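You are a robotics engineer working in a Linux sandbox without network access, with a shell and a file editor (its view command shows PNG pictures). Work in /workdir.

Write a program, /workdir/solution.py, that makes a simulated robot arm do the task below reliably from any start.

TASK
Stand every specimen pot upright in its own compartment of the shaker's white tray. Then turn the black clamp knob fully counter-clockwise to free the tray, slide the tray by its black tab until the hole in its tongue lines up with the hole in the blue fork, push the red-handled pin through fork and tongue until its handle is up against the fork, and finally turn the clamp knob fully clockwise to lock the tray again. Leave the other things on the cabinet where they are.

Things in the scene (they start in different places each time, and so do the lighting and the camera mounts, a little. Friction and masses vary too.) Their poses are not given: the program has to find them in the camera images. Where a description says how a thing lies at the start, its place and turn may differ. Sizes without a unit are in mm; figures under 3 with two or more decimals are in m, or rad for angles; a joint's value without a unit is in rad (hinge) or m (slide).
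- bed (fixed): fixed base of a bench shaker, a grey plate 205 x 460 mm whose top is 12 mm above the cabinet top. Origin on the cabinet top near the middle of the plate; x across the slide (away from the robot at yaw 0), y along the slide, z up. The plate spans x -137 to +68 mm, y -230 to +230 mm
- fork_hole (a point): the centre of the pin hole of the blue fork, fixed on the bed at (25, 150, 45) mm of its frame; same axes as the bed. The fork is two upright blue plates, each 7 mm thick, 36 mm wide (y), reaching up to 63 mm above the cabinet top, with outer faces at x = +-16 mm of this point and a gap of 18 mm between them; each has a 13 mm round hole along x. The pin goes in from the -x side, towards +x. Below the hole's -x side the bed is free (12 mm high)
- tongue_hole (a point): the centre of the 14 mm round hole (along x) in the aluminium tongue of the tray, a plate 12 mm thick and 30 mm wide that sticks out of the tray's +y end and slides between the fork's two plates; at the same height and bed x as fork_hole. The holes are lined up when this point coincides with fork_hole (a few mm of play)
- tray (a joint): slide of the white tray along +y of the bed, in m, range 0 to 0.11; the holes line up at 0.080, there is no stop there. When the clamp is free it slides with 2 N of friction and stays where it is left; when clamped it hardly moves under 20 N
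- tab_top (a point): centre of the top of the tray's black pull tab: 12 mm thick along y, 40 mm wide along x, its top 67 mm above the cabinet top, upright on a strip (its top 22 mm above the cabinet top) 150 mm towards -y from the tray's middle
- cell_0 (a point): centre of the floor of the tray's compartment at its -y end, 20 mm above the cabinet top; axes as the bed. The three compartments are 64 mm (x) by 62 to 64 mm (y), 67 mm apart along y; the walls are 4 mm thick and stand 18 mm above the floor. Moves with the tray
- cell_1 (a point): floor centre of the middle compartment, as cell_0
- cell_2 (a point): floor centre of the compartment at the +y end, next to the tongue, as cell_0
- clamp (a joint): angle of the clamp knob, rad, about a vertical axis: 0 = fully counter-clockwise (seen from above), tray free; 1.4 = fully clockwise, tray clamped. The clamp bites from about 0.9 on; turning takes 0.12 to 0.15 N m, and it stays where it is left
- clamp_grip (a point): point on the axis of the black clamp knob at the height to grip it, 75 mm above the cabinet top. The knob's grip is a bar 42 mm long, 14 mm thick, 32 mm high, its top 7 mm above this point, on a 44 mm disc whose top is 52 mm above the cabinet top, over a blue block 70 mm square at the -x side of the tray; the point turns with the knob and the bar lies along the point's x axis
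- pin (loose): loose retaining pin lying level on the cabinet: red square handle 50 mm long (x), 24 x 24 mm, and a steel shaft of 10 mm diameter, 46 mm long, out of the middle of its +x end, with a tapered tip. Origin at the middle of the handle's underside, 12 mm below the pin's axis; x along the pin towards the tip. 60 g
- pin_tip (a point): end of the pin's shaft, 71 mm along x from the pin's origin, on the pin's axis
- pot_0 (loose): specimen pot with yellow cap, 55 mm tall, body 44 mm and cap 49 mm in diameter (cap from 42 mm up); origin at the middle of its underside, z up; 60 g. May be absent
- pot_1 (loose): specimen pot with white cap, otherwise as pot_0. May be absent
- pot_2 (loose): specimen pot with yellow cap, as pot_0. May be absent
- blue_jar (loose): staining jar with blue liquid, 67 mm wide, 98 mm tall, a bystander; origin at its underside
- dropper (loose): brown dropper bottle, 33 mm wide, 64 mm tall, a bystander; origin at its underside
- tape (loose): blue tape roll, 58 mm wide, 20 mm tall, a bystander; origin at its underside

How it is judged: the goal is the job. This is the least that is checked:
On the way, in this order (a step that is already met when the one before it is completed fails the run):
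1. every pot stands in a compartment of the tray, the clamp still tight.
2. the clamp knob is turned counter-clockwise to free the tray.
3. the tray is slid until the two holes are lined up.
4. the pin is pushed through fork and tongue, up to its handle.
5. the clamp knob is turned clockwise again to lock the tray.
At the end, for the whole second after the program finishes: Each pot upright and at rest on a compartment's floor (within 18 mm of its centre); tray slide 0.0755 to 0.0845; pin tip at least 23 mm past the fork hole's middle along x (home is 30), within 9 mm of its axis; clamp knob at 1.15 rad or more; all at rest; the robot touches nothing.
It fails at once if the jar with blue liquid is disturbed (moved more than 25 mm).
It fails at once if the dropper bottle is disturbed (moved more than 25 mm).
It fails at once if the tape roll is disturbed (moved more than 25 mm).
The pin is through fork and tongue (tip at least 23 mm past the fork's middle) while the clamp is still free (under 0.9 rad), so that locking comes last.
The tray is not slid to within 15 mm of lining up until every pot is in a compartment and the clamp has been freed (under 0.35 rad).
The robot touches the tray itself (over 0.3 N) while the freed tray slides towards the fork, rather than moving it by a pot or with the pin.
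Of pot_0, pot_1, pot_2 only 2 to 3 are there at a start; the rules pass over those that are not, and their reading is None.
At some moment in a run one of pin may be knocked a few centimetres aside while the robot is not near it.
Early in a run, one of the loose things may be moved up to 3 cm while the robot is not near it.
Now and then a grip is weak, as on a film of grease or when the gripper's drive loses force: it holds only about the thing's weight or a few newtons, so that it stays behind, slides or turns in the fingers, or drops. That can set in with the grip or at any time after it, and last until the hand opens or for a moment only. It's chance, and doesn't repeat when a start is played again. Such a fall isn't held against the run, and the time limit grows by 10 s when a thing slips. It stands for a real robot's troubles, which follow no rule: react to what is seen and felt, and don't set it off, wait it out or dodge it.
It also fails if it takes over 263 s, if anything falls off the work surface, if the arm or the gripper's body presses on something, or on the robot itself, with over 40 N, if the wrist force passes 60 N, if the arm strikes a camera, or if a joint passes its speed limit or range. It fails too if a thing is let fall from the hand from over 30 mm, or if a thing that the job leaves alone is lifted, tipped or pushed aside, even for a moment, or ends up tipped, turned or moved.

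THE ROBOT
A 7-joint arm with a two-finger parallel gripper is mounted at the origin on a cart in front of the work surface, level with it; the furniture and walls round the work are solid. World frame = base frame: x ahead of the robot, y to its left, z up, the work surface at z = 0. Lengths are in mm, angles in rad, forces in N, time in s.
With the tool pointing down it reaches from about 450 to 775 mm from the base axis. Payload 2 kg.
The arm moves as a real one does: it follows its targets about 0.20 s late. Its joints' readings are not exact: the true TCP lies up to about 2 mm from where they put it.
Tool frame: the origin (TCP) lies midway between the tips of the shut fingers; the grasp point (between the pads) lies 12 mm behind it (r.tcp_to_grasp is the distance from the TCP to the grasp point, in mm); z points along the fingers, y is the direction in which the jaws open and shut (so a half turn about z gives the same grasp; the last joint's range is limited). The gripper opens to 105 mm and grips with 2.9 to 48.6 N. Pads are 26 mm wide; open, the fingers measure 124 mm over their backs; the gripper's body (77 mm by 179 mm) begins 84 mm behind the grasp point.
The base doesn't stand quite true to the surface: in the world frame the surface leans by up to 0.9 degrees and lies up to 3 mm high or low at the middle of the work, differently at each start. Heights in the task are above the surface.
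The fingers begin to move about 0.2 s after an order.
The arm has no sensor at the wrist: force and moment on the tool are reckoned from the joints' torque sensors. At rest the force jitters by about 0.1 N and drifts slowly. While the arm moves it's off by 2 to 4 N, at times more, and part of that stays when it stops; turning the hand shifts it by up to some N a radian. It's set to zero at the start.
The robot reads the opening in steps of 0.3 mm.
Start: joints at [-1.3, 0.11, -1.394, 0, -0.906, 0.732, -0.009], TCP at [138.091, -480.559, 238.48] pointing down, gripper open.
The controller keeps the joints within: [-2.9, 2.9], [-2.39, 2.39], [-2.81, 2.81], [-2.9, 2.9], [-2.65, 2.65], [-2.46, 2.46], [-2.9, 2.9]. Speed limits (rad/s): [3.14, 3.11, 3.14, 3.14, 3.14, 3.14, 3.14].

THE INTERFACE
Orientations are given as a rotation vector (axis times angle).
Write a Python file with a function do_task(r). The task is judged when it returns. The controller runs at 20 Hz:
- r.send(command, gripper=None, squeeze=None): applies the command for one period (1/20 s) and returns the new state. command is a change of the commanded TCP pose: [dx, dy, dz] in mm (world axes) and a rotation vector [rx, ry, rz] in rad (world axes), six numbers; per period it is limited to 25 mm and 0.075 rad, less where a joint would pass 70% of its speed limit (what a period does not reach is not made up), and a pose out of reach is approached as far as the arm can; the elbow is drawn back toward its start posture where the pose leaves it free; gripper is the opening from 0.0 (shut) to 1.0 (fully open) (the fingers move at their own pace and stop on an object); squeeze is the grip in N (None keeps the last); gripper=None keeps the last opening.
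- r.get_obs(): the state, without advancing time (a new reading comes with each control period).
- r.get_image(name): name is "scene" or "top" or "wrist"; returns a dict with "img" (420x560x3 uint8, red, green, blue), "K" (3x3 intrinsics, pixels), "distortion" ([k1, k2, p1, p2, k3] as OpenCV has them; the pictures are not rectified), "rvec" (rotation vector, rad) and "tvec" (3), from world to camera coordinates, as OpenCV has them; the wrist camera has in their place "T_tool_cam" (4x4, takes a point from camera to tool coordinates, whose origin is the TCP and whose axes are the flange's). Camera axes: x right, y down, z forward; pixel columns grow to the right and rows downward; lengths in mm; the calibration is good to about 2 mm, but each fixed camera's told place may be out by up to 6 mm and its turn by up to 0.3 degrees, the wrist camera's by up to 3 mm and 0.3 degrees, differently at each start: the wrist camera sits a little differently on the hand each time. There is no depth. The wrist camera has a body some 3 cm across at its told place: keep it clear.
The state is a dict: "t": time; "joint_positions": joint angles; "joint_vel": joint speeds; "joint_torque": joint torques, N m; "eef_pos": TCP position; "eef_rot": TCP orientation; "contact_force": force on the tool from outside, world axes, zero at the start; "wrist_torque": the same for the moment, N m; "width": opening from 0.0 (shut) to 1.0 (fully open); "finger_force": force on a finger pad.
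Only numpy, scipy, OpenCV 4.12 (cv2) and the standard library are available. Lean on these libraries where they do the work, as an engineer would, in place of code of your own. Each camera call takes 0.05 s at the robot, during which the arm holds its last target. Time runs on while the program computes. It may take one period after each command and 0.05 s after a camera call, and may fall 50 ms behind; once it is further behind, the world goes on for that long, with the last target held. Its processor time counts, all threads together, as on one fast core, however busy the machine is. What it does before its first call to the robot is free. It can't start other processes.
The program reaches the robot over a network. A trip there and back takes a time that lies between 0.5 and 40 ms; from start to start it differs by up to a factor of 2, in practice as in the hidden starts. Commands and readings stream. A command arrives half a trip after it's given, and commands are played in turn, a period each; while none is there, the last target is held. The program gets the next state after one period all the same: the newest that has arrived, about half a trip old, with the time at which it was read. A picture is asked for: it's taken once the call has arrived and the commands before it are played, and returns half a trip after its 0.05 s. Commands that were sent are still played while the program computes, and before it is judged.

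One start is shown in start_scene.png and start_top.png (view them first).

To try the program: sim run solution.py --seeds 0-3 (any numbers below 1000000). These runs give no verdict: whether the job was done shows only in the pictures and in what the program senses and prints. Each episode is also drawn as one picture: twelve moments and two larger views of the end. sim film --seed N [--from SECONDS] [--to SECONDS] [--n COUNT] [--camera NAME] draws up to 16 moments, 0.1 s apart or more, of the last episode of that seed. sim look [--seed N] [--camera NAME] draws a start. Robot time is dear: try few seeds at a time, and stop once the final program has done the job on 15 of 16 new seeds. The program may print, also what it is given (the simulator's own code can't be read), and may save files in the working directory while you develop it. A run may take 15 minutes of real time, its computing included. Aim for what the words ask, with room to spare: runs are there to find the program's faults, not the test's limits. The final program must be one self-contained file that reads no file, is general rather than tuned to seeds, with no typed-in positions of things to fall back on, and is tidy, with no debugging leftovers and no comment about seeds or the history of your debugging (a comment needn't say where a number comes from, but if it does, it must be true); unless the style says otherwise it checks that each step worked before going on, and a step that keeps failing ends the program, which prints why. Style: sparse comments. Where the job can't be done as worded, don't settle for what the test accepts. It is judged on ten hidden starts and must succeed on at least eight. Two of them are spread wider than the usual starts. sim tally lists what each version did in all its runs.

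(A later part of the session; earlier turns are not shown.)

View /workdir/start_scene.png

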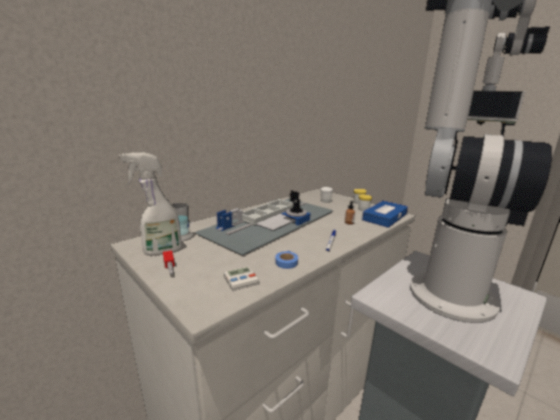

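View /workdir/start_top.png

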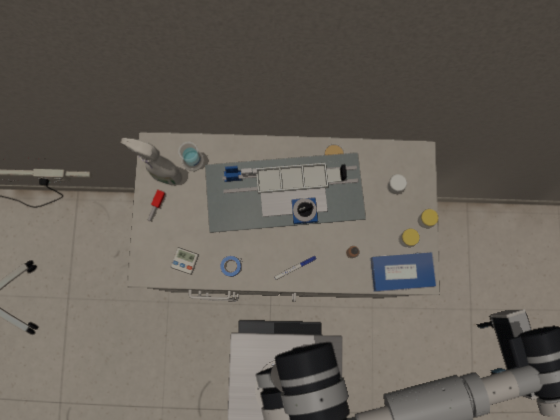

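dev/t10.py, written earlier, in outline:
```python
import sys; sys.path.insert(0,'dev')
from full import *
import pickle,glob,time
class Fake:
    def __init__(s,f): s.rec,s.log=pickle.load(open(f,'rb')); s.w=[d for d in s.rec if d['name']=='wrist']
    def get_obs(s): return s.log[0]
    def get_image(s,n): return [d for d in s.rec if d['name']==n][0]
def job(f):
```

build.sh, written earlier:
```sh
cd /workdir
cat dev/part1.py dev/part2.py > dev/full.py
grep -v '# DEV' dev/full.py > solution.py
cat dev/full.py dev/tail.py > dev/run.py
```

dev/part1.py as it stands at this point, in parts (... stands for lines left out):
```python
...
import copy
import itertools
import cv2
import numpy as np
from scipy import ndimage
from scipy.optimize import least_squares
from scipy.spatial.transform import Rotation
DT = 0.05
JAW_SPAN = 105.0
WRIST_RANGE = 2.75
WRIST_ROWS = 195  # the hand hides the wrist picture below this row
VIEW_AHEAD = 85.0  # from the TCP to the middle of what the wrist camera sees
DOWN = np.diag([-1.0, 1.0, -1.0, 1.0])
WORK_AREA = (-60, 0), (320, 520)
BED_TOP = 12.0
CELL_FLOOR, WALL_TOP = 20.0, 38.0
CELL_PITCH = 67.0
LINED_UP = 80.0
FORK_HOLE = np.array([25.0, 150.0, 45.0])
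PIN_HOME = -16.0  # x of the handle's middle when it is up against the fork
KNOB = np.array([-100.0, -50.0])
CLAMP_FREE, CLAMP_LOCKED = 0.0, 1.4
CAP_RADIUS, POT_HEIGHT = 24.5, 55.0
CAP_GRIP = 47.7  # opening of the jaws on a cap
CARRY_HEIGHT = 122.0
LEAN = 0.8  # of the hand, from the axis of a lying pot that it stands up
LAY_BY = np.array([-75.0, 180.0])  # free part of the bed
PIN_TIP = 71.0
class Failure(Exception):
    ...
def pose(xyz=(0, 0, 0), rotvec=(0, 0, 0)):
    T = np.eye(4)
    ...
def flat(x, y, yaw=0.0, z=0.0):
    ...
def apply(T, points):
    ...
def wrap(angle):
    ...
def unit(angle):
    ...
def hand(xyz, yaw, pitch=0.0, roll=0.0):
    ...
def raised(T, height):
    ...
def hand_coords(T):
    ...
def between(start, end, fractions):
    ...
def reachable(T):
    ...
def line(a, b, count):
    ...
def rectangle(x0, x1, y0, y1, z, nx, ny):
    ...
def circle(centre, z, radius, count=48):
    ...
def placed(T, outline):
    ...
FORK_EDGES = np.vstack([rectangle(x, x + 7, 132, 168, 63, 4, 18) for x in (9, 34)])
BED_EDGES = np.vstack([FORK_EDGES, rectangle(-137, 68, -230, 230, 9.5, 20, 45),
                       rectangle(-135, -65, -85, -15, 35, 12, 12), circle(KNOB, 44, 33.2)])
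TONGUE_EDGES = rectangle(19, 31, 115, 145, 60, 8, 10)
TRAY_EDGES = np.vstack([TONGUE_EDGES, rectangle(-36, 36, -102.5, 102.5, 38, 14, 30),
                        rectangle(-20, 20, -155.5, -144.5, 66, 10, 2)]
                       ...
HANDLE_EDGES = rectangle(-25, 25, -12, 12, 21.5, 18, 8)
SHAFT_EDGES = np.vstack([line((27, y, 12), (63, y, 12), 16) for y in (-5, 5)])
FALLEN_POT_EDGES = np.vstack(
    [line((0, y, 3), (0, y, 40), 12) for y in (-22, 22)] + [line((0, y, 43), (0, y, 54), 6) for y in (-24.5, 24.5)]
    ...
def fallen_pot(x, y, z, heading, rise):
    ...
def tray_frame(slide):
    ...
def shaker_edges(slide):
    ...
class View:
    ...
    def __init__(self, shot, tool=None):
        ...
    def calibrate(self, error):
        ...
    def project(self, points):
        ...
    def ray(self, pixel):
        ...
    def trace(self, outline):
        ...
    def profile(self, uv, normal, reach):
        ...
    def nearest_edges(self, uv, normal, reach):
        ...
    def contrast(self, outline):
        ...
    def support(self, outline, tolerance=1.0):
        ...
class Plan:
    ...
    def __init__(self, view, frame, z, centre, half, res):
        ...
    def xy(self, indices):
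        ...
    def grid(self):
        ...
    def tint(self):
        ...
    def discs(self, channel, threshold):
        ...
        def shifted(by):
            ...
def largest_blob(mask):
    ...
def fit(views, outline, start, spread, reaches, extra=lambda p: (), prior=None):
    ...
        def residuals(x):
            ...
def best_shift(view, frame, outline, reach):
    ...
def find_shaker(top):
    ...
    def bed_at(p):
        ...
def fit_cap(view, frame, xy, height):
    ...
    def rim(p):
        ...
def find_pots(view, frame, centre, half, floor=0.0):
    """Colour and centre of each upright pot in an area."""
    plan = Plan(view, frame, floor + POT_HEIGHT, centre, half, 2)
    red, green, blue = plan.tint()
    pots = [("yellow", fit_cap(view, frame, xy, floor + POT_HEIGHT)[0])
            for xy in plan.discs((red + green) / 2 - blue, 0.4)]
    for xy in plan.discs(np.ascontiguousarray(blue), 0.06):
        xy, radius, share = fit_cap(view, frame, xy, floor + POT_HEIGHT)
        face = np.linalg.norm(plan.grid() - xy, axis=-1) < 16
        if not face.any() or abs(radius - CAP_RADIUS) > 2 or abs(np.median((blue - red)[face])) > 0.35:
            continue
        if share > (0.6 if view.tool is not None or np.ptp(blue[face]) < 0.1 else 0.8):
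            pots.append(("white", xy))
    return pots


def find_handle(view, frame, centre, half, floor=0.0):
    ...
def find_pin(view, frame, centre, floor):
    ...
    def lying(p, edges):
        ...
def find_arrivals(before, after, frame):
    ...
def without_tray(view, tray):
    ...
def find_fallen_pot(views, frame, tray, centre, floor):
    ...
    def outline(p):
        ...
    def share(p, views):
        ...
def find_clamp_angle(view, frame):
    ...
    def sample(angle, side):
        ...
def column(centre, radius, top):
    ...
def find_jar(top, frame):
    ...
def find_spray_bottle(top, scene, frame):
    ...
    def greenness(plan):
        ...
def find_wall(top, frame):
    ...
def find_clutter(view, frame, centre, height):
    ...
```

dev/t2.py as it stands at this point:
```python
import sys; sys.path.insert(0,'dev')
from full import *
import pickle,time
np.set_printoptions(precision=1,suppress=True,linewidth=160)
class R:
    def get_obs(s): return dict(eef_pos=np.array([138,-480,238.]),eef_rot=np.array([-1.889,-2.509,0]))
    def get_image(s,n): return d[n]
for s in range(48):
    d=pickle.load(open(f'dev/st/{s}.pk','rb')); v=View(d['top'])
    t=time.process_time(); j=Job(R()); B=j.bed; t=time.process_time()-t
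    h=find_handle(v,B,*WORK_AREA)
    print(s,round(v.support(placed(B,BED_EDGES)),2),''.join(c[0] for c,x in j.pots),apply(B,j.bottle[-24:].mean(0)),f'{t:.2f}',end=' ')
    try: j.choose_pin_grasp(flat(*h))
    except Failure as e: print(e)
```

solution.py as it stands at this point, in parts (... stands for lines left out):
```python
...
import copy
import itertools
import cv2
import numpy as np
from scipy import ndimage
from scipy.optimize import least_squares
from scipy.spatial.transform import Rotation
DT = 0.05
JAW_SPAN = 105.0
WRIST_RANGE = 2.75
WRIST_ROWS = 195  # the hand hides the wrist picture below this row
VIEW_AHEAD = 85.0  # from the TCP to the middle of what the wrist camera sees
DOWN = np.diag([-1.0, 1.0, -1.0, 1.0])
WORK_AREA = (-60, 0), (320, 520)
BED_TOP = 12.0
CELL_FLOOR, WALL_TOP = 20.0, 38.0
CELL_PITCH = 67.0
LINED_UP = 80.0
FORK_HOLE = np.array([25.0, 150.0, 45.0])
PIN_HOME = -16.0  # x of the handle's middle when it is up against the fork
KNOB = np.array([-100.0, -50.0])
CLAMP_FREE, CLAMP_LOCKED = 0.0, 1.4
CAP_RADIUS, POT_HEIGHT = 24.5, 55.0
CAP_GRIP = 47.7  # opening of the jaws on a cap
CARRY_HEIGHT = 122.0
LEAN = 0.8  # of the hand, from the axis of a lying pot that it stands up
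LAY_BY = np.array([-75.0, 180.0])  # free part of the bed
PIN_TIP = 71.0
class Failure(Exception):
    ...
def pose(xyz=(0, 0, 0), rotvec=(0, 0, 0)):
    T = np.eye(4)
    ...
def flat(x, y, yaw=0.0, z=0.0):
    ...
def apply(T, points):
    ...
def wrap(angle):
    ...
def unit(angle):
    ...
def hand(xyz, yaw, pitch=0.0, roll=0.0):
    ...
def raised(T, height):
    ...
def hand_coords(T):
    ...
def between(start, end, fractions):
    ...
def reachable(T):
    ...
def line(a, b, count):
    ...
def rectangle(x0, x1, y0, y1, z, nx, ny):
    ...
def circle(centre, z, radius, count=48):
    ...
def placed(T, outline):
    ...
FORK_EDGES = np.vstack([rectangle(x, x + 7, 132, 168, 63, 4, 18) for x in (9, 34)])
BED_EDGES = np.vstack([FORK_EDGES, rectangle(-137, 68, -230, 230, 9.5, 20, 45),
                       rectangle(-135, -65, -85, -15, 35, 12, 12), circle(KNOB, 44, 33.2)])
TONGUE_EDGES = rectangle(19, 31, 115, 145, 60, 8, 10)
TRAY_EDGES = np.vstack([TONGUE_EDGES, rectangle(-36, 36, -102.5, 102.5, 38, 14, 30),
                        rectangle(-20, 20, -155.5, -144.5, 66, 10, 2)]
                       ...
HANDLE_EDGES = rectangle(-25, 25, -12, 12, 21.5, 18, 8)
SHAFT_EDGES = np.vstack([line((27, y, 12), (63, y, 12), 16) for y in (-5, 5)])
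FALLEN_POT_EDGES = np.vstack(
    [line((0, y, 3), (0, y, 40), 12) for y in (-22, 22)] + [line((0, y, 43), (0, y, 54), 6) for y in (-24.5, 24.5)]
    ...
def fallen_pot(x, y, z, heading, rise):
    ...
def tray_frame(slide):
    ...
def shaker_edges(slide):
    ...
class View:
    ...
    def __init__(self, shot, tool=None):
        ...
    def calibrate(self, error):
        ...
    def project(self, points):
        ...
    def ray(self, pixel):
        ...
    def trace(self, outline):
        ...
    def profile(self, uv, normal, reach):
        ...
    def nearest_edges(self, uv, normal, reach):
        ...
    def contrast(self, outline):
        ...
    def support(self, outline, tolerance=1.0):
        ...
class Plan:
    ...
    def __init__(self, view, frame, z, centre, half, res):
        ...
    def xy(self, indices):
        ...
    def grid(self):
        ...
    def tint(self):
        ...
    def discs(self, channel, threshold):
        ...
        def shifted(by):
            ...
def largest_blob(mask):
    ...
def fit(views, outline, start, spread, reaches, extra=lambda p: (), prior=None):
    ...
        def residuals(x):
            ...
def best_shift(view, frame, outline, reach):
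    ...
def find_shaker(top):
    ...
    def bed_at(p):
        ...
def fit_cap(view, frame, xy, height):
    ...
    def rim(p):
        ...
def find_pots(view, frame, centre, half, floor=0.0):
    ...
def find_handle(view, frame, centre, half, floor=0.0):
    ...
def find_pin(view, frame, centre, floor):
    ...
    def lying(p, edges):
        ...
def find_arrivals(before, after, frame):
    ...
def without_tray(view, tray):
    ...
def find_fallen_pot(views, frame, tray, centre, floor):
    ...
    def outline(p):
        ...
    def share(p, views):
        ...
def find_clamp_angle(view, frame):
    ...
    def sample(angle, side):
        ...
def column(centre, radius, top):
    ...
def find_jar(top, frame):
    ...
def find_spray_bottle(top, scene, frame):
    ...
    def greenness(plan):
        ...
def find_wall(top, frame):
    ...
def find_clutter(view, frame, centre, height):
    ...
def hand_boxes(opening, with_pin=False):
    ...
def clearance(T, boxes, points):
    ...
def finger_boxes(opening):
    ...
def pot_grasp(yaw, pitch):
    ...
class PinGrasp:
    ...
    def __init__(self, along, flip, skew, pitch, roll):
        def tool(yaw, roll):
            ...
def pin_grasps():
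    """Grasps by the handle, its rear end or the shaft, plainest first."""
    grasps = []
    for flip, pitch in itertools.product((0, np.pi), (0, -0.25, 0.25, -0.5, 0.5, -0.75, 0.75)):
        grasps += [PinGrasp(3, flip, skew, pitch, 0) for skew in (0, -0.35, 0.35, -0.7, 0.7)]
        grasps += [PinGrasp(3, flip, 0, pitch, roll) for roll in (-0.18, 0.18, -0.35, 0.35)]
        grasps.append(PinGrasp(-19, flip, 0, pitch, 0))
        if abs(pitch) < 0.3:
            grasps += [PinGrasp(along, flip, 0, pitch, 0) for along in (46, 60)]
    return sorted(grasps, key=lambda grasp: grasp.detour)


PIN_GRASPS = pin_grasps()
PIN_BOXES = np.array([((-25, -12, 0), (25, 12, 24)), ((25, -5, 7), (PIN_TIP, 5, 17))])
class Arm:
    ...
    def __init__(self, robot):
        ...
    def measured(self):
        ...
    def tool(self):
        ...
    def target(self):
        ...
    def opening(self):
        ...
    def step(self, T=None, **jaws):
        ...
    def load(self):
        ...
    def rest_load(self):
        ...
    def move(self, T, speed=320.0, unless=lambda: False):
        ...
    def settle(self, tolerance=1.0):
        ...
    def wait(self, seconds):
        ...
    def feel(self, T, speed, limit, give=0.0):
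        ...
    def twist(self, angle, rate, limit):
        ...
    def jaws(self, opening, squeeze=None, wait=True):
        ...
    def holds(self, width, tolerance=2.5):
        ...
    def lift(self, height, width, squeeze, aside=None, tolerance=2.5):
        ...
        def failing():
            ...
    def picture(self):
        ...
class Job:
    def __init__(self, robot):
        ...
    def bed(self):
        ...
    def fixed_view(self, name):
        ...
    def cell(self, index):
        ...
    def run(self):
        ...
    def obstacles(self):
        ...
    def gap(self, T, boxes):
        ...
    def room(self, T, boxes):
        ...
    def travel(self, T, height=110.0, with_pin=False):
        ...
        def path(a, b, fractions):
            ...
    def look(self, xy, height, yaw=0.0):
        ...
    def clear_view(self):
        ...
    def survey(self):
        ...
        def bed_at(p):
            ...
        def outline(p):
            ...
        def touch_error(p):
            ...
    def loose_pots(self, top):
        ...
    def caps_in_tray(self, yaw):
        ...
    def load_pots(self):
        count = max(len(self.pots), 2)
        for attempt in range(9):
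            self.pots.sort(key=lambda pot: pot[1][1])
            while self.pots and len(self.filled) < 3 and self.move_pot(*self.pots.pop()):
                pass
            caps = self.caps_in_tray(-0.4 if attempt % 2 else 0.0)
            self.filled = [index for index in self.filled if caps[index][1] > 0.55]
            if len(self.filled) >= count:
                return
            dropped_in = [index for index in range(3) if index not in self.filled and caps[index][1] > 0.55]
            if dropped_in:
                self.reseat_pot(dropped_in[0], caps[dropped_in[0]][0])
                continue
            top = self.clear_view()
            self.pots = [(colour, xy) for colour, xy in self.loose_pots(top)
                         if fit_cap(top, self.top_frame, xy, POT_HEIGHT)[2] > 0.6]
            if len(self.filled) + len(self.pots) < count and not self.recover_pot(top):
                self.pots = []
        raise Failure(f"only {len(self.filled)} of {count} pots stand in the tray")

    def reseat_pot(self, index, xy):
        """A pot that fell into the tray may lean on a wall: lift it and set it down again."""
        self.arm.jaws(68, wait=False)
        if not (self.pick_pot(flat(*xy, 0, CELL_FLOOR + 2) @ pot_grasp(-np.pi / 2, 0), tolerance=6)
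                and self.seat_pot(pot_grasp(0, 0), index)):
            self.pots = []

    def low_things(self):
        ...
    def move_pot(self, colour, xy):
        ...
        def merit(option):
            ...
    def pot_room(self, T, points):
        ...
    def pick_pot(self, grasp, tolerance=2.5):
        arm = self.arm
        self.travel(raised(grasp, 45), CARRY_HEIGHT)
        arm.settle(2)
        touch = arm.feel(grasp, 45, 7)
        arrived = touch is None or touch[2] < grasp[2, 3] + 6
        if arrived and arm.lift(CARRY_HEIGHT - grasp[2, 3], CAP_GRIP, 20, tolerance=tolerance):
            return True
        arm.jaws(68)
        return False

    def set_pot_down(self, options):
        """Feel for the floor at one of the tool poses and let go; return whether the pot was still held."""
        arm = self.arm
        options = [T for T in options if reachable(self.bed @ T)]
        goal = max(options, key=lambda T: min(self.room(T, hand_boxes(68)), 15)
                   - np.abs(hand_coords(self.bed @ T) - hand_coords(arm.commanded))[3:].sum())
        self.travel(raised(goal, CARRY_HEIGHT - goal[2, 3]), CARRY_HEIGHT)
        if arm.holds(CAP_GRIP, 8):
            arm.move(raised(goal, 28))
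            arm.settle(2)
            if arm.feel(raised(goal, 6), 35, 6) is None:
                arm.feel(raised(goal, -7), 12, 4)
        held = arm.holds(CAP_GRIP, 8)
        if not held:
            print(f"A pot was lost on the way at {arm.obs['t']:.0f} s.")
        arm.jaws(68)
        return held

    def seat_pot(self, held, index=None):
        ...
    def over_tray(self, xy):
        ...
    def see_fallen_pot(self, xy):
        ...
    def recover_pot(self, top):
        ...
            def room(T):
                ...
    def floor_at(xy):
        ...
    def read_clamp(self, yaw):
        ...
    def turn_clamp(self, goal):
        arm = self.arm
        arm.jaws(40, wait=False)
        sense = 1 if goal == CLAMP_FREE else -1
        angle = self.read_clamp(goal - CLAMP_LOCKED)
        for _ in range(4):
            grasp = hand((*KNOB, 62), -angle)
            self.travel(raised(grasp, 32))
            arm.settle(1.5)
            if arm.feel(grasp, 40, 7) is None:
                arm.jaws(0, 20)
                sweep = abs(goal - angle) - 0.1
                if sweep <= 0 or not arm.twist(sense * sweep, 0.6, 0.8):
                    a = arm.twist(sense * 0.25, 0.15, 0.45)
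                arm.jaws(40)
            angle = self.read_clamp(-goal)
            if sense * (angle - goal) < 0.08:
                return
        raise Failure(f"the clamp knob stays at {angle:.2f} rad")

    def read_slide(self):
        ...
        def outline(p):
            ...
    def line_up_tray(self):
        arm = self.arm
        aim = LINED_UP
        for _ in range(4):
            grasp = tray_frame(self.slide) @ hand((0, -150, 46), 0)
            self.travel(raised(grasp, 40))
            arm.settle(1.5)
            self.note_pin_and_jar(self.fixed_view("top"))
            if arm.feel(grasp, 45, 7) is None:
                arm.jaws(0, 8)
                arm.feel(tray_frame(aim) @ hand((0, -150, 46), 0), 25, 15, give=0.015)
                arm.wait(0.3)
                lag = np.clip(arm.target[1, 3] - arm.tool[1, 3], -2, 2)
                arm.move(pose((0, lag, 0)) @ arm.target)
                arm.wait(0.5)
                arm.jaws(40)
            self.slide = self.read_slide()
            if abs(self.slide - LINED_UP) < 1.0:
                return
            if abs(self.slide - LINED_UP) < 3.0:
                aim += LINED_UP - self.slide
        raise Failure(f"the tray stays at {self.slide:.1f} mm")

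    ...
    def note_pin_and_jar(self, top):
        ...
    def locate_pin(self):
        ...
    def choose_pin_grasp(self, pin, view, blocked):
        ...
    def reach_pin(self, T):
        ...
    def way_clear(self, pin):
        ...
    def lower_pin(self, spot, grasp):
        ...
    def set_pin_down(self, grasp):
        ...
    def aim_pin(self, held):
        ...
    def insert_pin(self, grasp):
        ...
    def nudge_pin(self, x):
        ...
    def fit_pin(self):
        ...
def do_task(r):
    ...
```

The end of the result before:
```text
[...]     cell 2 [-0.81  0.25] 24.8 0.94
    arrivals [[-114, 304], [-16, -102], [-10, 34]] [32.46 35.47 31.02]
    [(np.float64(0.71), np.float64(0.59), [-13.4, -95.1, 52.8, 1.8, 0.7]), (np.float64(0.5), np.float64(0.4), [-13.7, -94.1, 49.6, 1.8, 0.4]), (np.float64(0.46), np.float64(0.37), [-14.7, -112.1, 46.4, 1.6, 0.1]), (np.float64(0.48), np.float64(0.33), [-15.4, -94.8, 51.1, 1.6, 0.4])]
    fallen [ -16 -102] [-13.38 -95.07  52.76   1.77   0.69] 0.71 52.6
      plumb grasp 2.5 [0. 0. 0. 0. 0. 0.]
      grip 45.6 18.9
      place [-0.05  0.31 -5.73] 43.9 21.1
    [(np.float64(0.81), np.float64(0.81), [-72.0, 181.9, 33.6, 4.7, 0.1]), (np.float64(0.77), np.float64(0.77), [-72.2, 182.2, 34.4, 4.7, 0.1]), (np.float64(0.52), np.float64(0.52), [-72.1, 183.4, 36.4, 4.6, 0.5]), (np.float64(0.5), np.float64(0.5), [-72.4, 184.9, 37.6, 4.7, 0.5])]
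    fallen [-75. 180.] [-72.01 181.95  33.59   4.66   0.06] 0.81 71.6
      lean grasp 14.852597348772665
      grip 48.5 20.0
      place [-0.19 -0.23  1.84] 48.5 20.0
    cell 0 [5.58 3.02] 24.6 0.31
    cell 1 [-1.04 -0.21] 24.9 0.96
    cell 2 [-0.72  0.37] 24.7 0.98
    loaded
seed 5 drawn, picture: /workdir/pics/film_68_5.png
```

```bash
cd /workdir; cat > dev/t11.py <<'E'
from t10 import *
import os
f=sorted(glob.glob('dev/logs/drop*.pk'),key=os.path.getmtime)[0]
r,j,V=job(f); v=V[0]; ims=[v.img[:220,:,::-1].astype(np.uint8)]
pl=Plan(v,j.bed,55,(-23,-306),75,2); R,G,Bl=pl.tint()
for th in (0.06,0.03,0.0): print(th,[(xy,fit_cap(v,j.bed,xy,55)[1:]) for xy in pl.discs(np.ascontiguousarray(Bl),th)[:2]])
F=np.array([o['contact_force'] for o in r.log]); d=np.linalg.norm(F[10:]-F[:-10],axis=1); k=d.argmax()+10
for o in r.log[k-8:k+6]: print(round(o['t'],2),o['eef_pos'],o['contact_force'],round(o['width']*105,1))
ims+=[x.img[:220,:,::-1].astype(np.uint8) for x in (V[1],V[2],V[-6],V[-4],V[-1])]
cv2.imwrite('dev/m.png',np.vstack([np.hstack(ims[:3]),np.hstack(ims[3:])]))
E
PYTHONPATH=dev python3 dev/t11.py | tail -18
```

View /workdir/dev/m.png

```text
Traceback (most recent call last):
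  File "/workdir/dev/t11.py", line 1, in <module>
    from t10 import *
  File "/workdir/dev/t10.py", line 2, in <module>
    from full import *
  File "/workdir/dev/full.py", line 8, in <module>
    import cv2
ModuleNotFoundError: No module named 'cv2'
```

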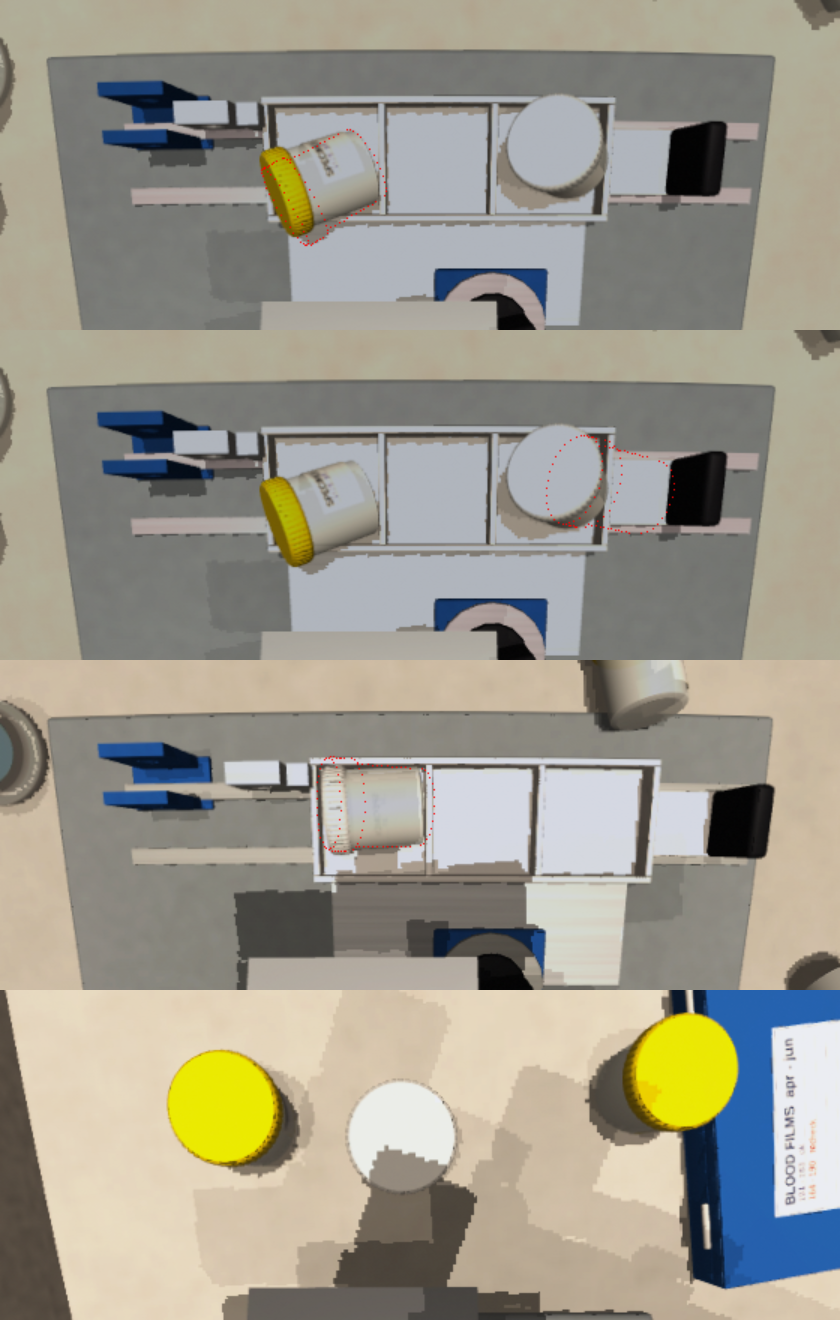

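```bash
cd /workdir; python3 dev/t11.py | tail -17
```

View /workdir/dev/m.png

```text
0.06 []
0.03 []
0.0 [(array([ -68, -277]), (np.float64(24.170108543931587), np.float64(0.10416666666666667))), (array([ -64, -327]), (np.float64(24.04141538016971), np.float64(0.16666666666666666)))]
70.68 [478.09 152.41  42.86] [-0.   -0.75 -1.87] 43.1
70.73 [477.99 152.39  41.12] [-0.26 -0.39 -1.59] 43.1
70.78 [477.98 152.38  39.39] [-0.61 -0.66 -0.79] 43.1
70.83 [477.98 152.38  37.68] [-0.63 -1.13 -1.08] 43.1
70.88 [477.98 152.39  35.97] [ 0.01 -1.22 -1.72] 43.1
70.93 [478.   152.39  34.24] [ 0.32 -0.47 -0.9 ] 43.1
70.98 [478.05 152.38  32.53] [ 1.14 -0.71 -0.  ] 43.1
71.03 [478.04 152.41  30.97] [-2.05 -0.36 16.76] 43.1
71.08 [478.11 152.47  30.78] [-5.04 -1.29 30.24] 43.1
71.13 [478.09 152.45  30.75] [-5.07 -1.22 29.52] 43.1
71.18 [478.09 152.46  30.76] [-5.14 -1.22 29.54] 43.1
71.23 [478.11 152.45  30.76] [-5.23 -1.19 29.52] 43.1
71.28 [478.1  152.46  30.75] [-5.09 -1.24 29.56] 43.1
71.33 [477.96 152.38  30.22] [-1.28 -1.41 -1.65] 45.9
```

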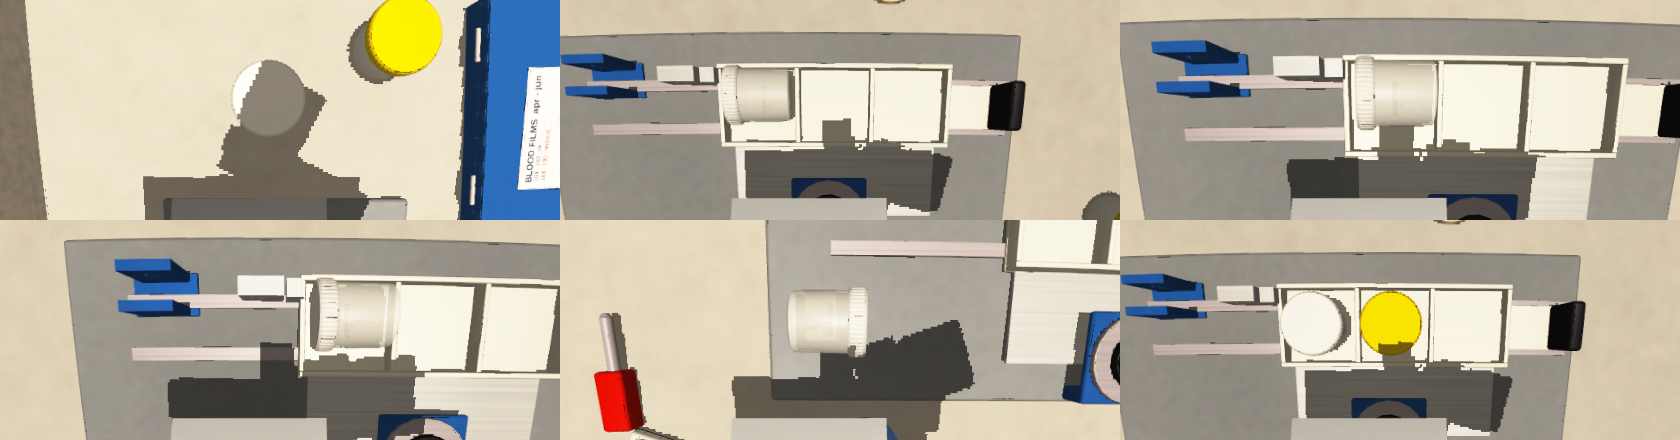

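```bash
cd /workdir; python3 - <<'E'
def sub(a,b,new):
    global s
    i=s.index(a); j=s.index(b,i); s=s[:i]+new+s[j:]
def rep(a,b):
    global s
    assert a in s,a
    s=s.replace(a,b)
s=open('dev/part1.py').read()
rep('''    for xy in plan.discs(np.ascontiguousarray(blue), 0.06):
        xy, radius, share = fit_cap(view, frame, xy, floor + POT_HEIGHT)
''','''    for xy in [*plan.discs(np.ascontiguousarray(blue), 0.06), *plan.discs(blue - red, 0.025)[:8], centre]:
        xy, radius, share = fit_cap(view, frame, xy, floor + POT_HEIGHT)
        if any(np.linalg.norm(xy - other) < 30 for _, other in pots):
            continue
''')
rep("abs(np.median((blue - red)[face])) > 0.35:","not -0.12 < np.median((blue - red)[face]) < 0.35:")
open('dev/part1.py','w').write(s)
s=open('dev/part2.py').read()
rep('''        if abs(pitch) < 0.3:
            grasps +=''','''        if pitch * np.cos(flip) > -0.3:
            grasps +=''')
rep("touch = arm.feel(grasp, 45, 7)","touch = arm.feel(grasp, 35, 7)")
rep("arm.feel(raised(goal, 6), 35, 6)","arm.feel(raised(goal, 6), 28, 6)")
rep("arm.feel(grasp, 40, 7)","arm.feel(grasp, 35, 7)")
rep("arm.feel(grasp, 45, 7)","arm.feel(grasp, 35, 7)")
rep('''                    print("  stop", a, hand_coords(arm.tool), round(arm.opening, 1))  # DEV
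                arm.jaws(40)''','''                    print("  stop", a, hand_coords(arm.tool), round(arm.opening, 1))  # DEV
                arm.jaws(max(arm.opening + 15, 40))''')
rep('''            if len(self.filled) >= count:
                return
''','''            if len(self.filled) >= count:
                self.pots = self.overlooked_pots() if count < 3 else []
                if not self.pots:
                    return
                count += 1
                continue
''')
rep('''    def reseat_pot(''','''    def overlooked_pots(self):
        """Pots that the arm's shadow hid in the first top picture, as confirmed by the wrist camera."""
        beside_arm = [(colour, xy) for colour, xy in self.loose_pots(self.fixed_view("top"))
                      if abs(xy[1] - self.arm.tool[1, 3]) > 160 and reachable(self.bed @ hand((*xy, 32), 0))]
        return [(colour, xy) for colour, xy in beside_arm if find_pots(self.look(xy, 125), self.bed, xy, 40)]

    def reseat_pot(''')
open('dev/part2.py','w').write(s)
E
sh dev/build.sh; python3 dev/t2.py 2>/dev/null | head -1
cat > dev/t12.py <<'E'
from t10 import *
import os
for s in range(48):
    d=pickle.load(open(f'dev/st/{s}.pk','rb'))
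    class R:
        def get_obs(s): return dict(eef_pos=np.array([138,-480,238.]),eef_rot=np.array([-1.889,-2.509,0]))
        def get_image(s,n): return d[n]
    j=Job(R()); print('@',s,''.join(c[0] for c,x in j.pots),min(fit_cap(j.first_top,j.bed,x,55)[2] for c,x in j.pots).round(2),j.wall)
for f in glob.glob('dev/logs/drop*.pk')+glob.glob('dev/old/[0-9]*.pk'):
    r,j,V=job(f)
    for v in V:
        c=apply(np.linalg.inv(j.bed),v.cam[:3,3])
        if abs(c[2]-303)<3 and c[1]<-150: print('#',f,[(k,(x-c[:2]).round()) for k,x in find_pots(v,j.bed,c[:2],75)])
r,j,V=job('dev/old/31279.pk'); j.note_pin_and_jar(View([d for d in r.rec if d['name']=='top'][-1])); j.pots=[]; j.slide=80; v=V[-1]
p=find_pin(v,j.bed,j.pin_xy,0); g=j.choose_pin_grasp(flat(*p[:3]),v,[]); print('#',g.dev,j.room(flat(*p[:3])@g.approach,hand_boxes(g.opening)),j.way_clear(flat(*p[:3])))
im=v.img[:220,:,::-1].astype(np.uint8).copy()
for u in v.project(apply(j.bed,j.jar)): cv2.circle(im,tuple(u.round().astype(int)),0,(0,0,255))
cv2.imwrite('dev/m.png',cv2.resize(im,None,fx=2,fy=2))
E
python3 dev/t12.py > dev/o.txt; grep -o '@.*' dev/o.txt | tr '\n' ' '; grep -o '#.*' dev/o.txt
```

View /workdir/dev/m.png

```text
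label 295.1 57.9 0 0.89 yyw [611.7 366.6  10. ] 1.25 @ 0 yyw 0.96 743.4069036466747 @ 1 yw 1.0 731.1729684201517 @ 2 yyw 1.0 743.5463744803839 @ 3 yw 0.98 738.6960101154788 @ 4 yw 0.94 731.4876809794968 @ 5 yw 1.0 735.8132377170408 @ 6 yyw 0.94 740.1785647781977 @ 7 yyw 0.96 743.4168737464046 @ 8 yw 1.0 737.2874372164061 @ 9 yy 0.98 745.4003615400543 @ 10 yyw 0.98 736.0624189426973 @ 11 yw 1.0 728.8726400119323 @ 12 yy 0.96 741.0272872998984 @ 13 yyw 1.0 743.2603782875291 @ 14 yw 1.0 736.2165118061861 @ 15 yw 0.96 736.7422131947685 @ 16 yyw 0.98 735.745649121033 @ 17 yyw 0.96 733.0243679652649 @ 18 yyw 1.0 740.069128816385 @ 19 yw 1.0 741.0430533053687 @ 20 yy 1.0 737.5810109911228 @ 21 yyw 1.0 744.8715555555401 @ 22 yyw 0.92 737.291543290406 @ 23 yw 1.0 740.9555442775991 @ 24 yyw 0.96 731.6771875986589 @ 25 yyw 0.98 731.514293187098 @ 26 yy 0.98 729.3863677158004 @ 27 yyw 0.96 744.2233987488016 @ 28 yyw 1.0 739.9732847070017 @ 29 yyw 1.0 733.4165140874942 @ 30 yy 0.98 732.0245695955002 @ 31 yyw 0.98 747.7081089370737 @ 32 yy 0.96 740.8459375635806 @ 33 yy 0.98 736.9592426834872 @ 34 yw 0.98 734.9453753373056 @ 35 yy 0.98 737.5121828353516 @ 36 yyw 0.96 733.2368492177679 @ 37 yyw 0.81 742.8403394503109 @ 38 yw 0.98 743.7924761453773 @ 39 yyw 0.96 740.3064520685083 @ 40 yy 1.0 727.4301496888735 @ 41 yw 1.0 733.5406595702026 @ 42 yyw 0.94 740.5352069930198 @ 43 yyw 0.98 739.2290370755903 @ 44 yy 0.94 743.622905539057 @ 45 yw 1.0 746.4656325945217 @ 46 yy 1.0 740.185384807781 @ 47 yyw 0.98 743.3696113859737 # dev/logs/drop48246.pk [('white', array([  7., -17.]))]
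# dev/logs/drop48246.pk [('yellow', array([  7., -17.]))]
# dev/logs/drop70284.pk [('yellow', array([  6., -21.]))]
# dev/logs/drop70284.pk [('white', array([ 10., -21.]))]
# dev/old/60491.pk [('white', array([  5., -18.]))]
# dev/old/60491.pk [('yellow', array([  6., -17.]))]
# dev/old/16085.pk [('white', array([  7., -16.]))]
# dev/old/16085.pk [('yellow', array([  7., -17.]))]
# dev/old/16085.pk [('yellow', array([  7., -17.]))]
# dev/old/16085.pk [('yellow', array([  7., -16.]))]
# dev/old/79476.pk [('white', array([  9., -18.]))]
# dev/old/79476.pk [('yellow', array([ 11., -16.]))]
# dev/old/79476.pk [('yellow', array([ 12., -15.]))]
# dev/old/79476.pk [('yellow', array([  7., -17.]))]
# dev/old/31279.pk [('yellow', array([  6., -16.]))]
# dev/old/31279.pk [('yellow', array([  5., -16.]))]
# (-19, 0, 0, -0.75, 0) 0.429071955492887 [-5.81 -5.5   1.  ]
```

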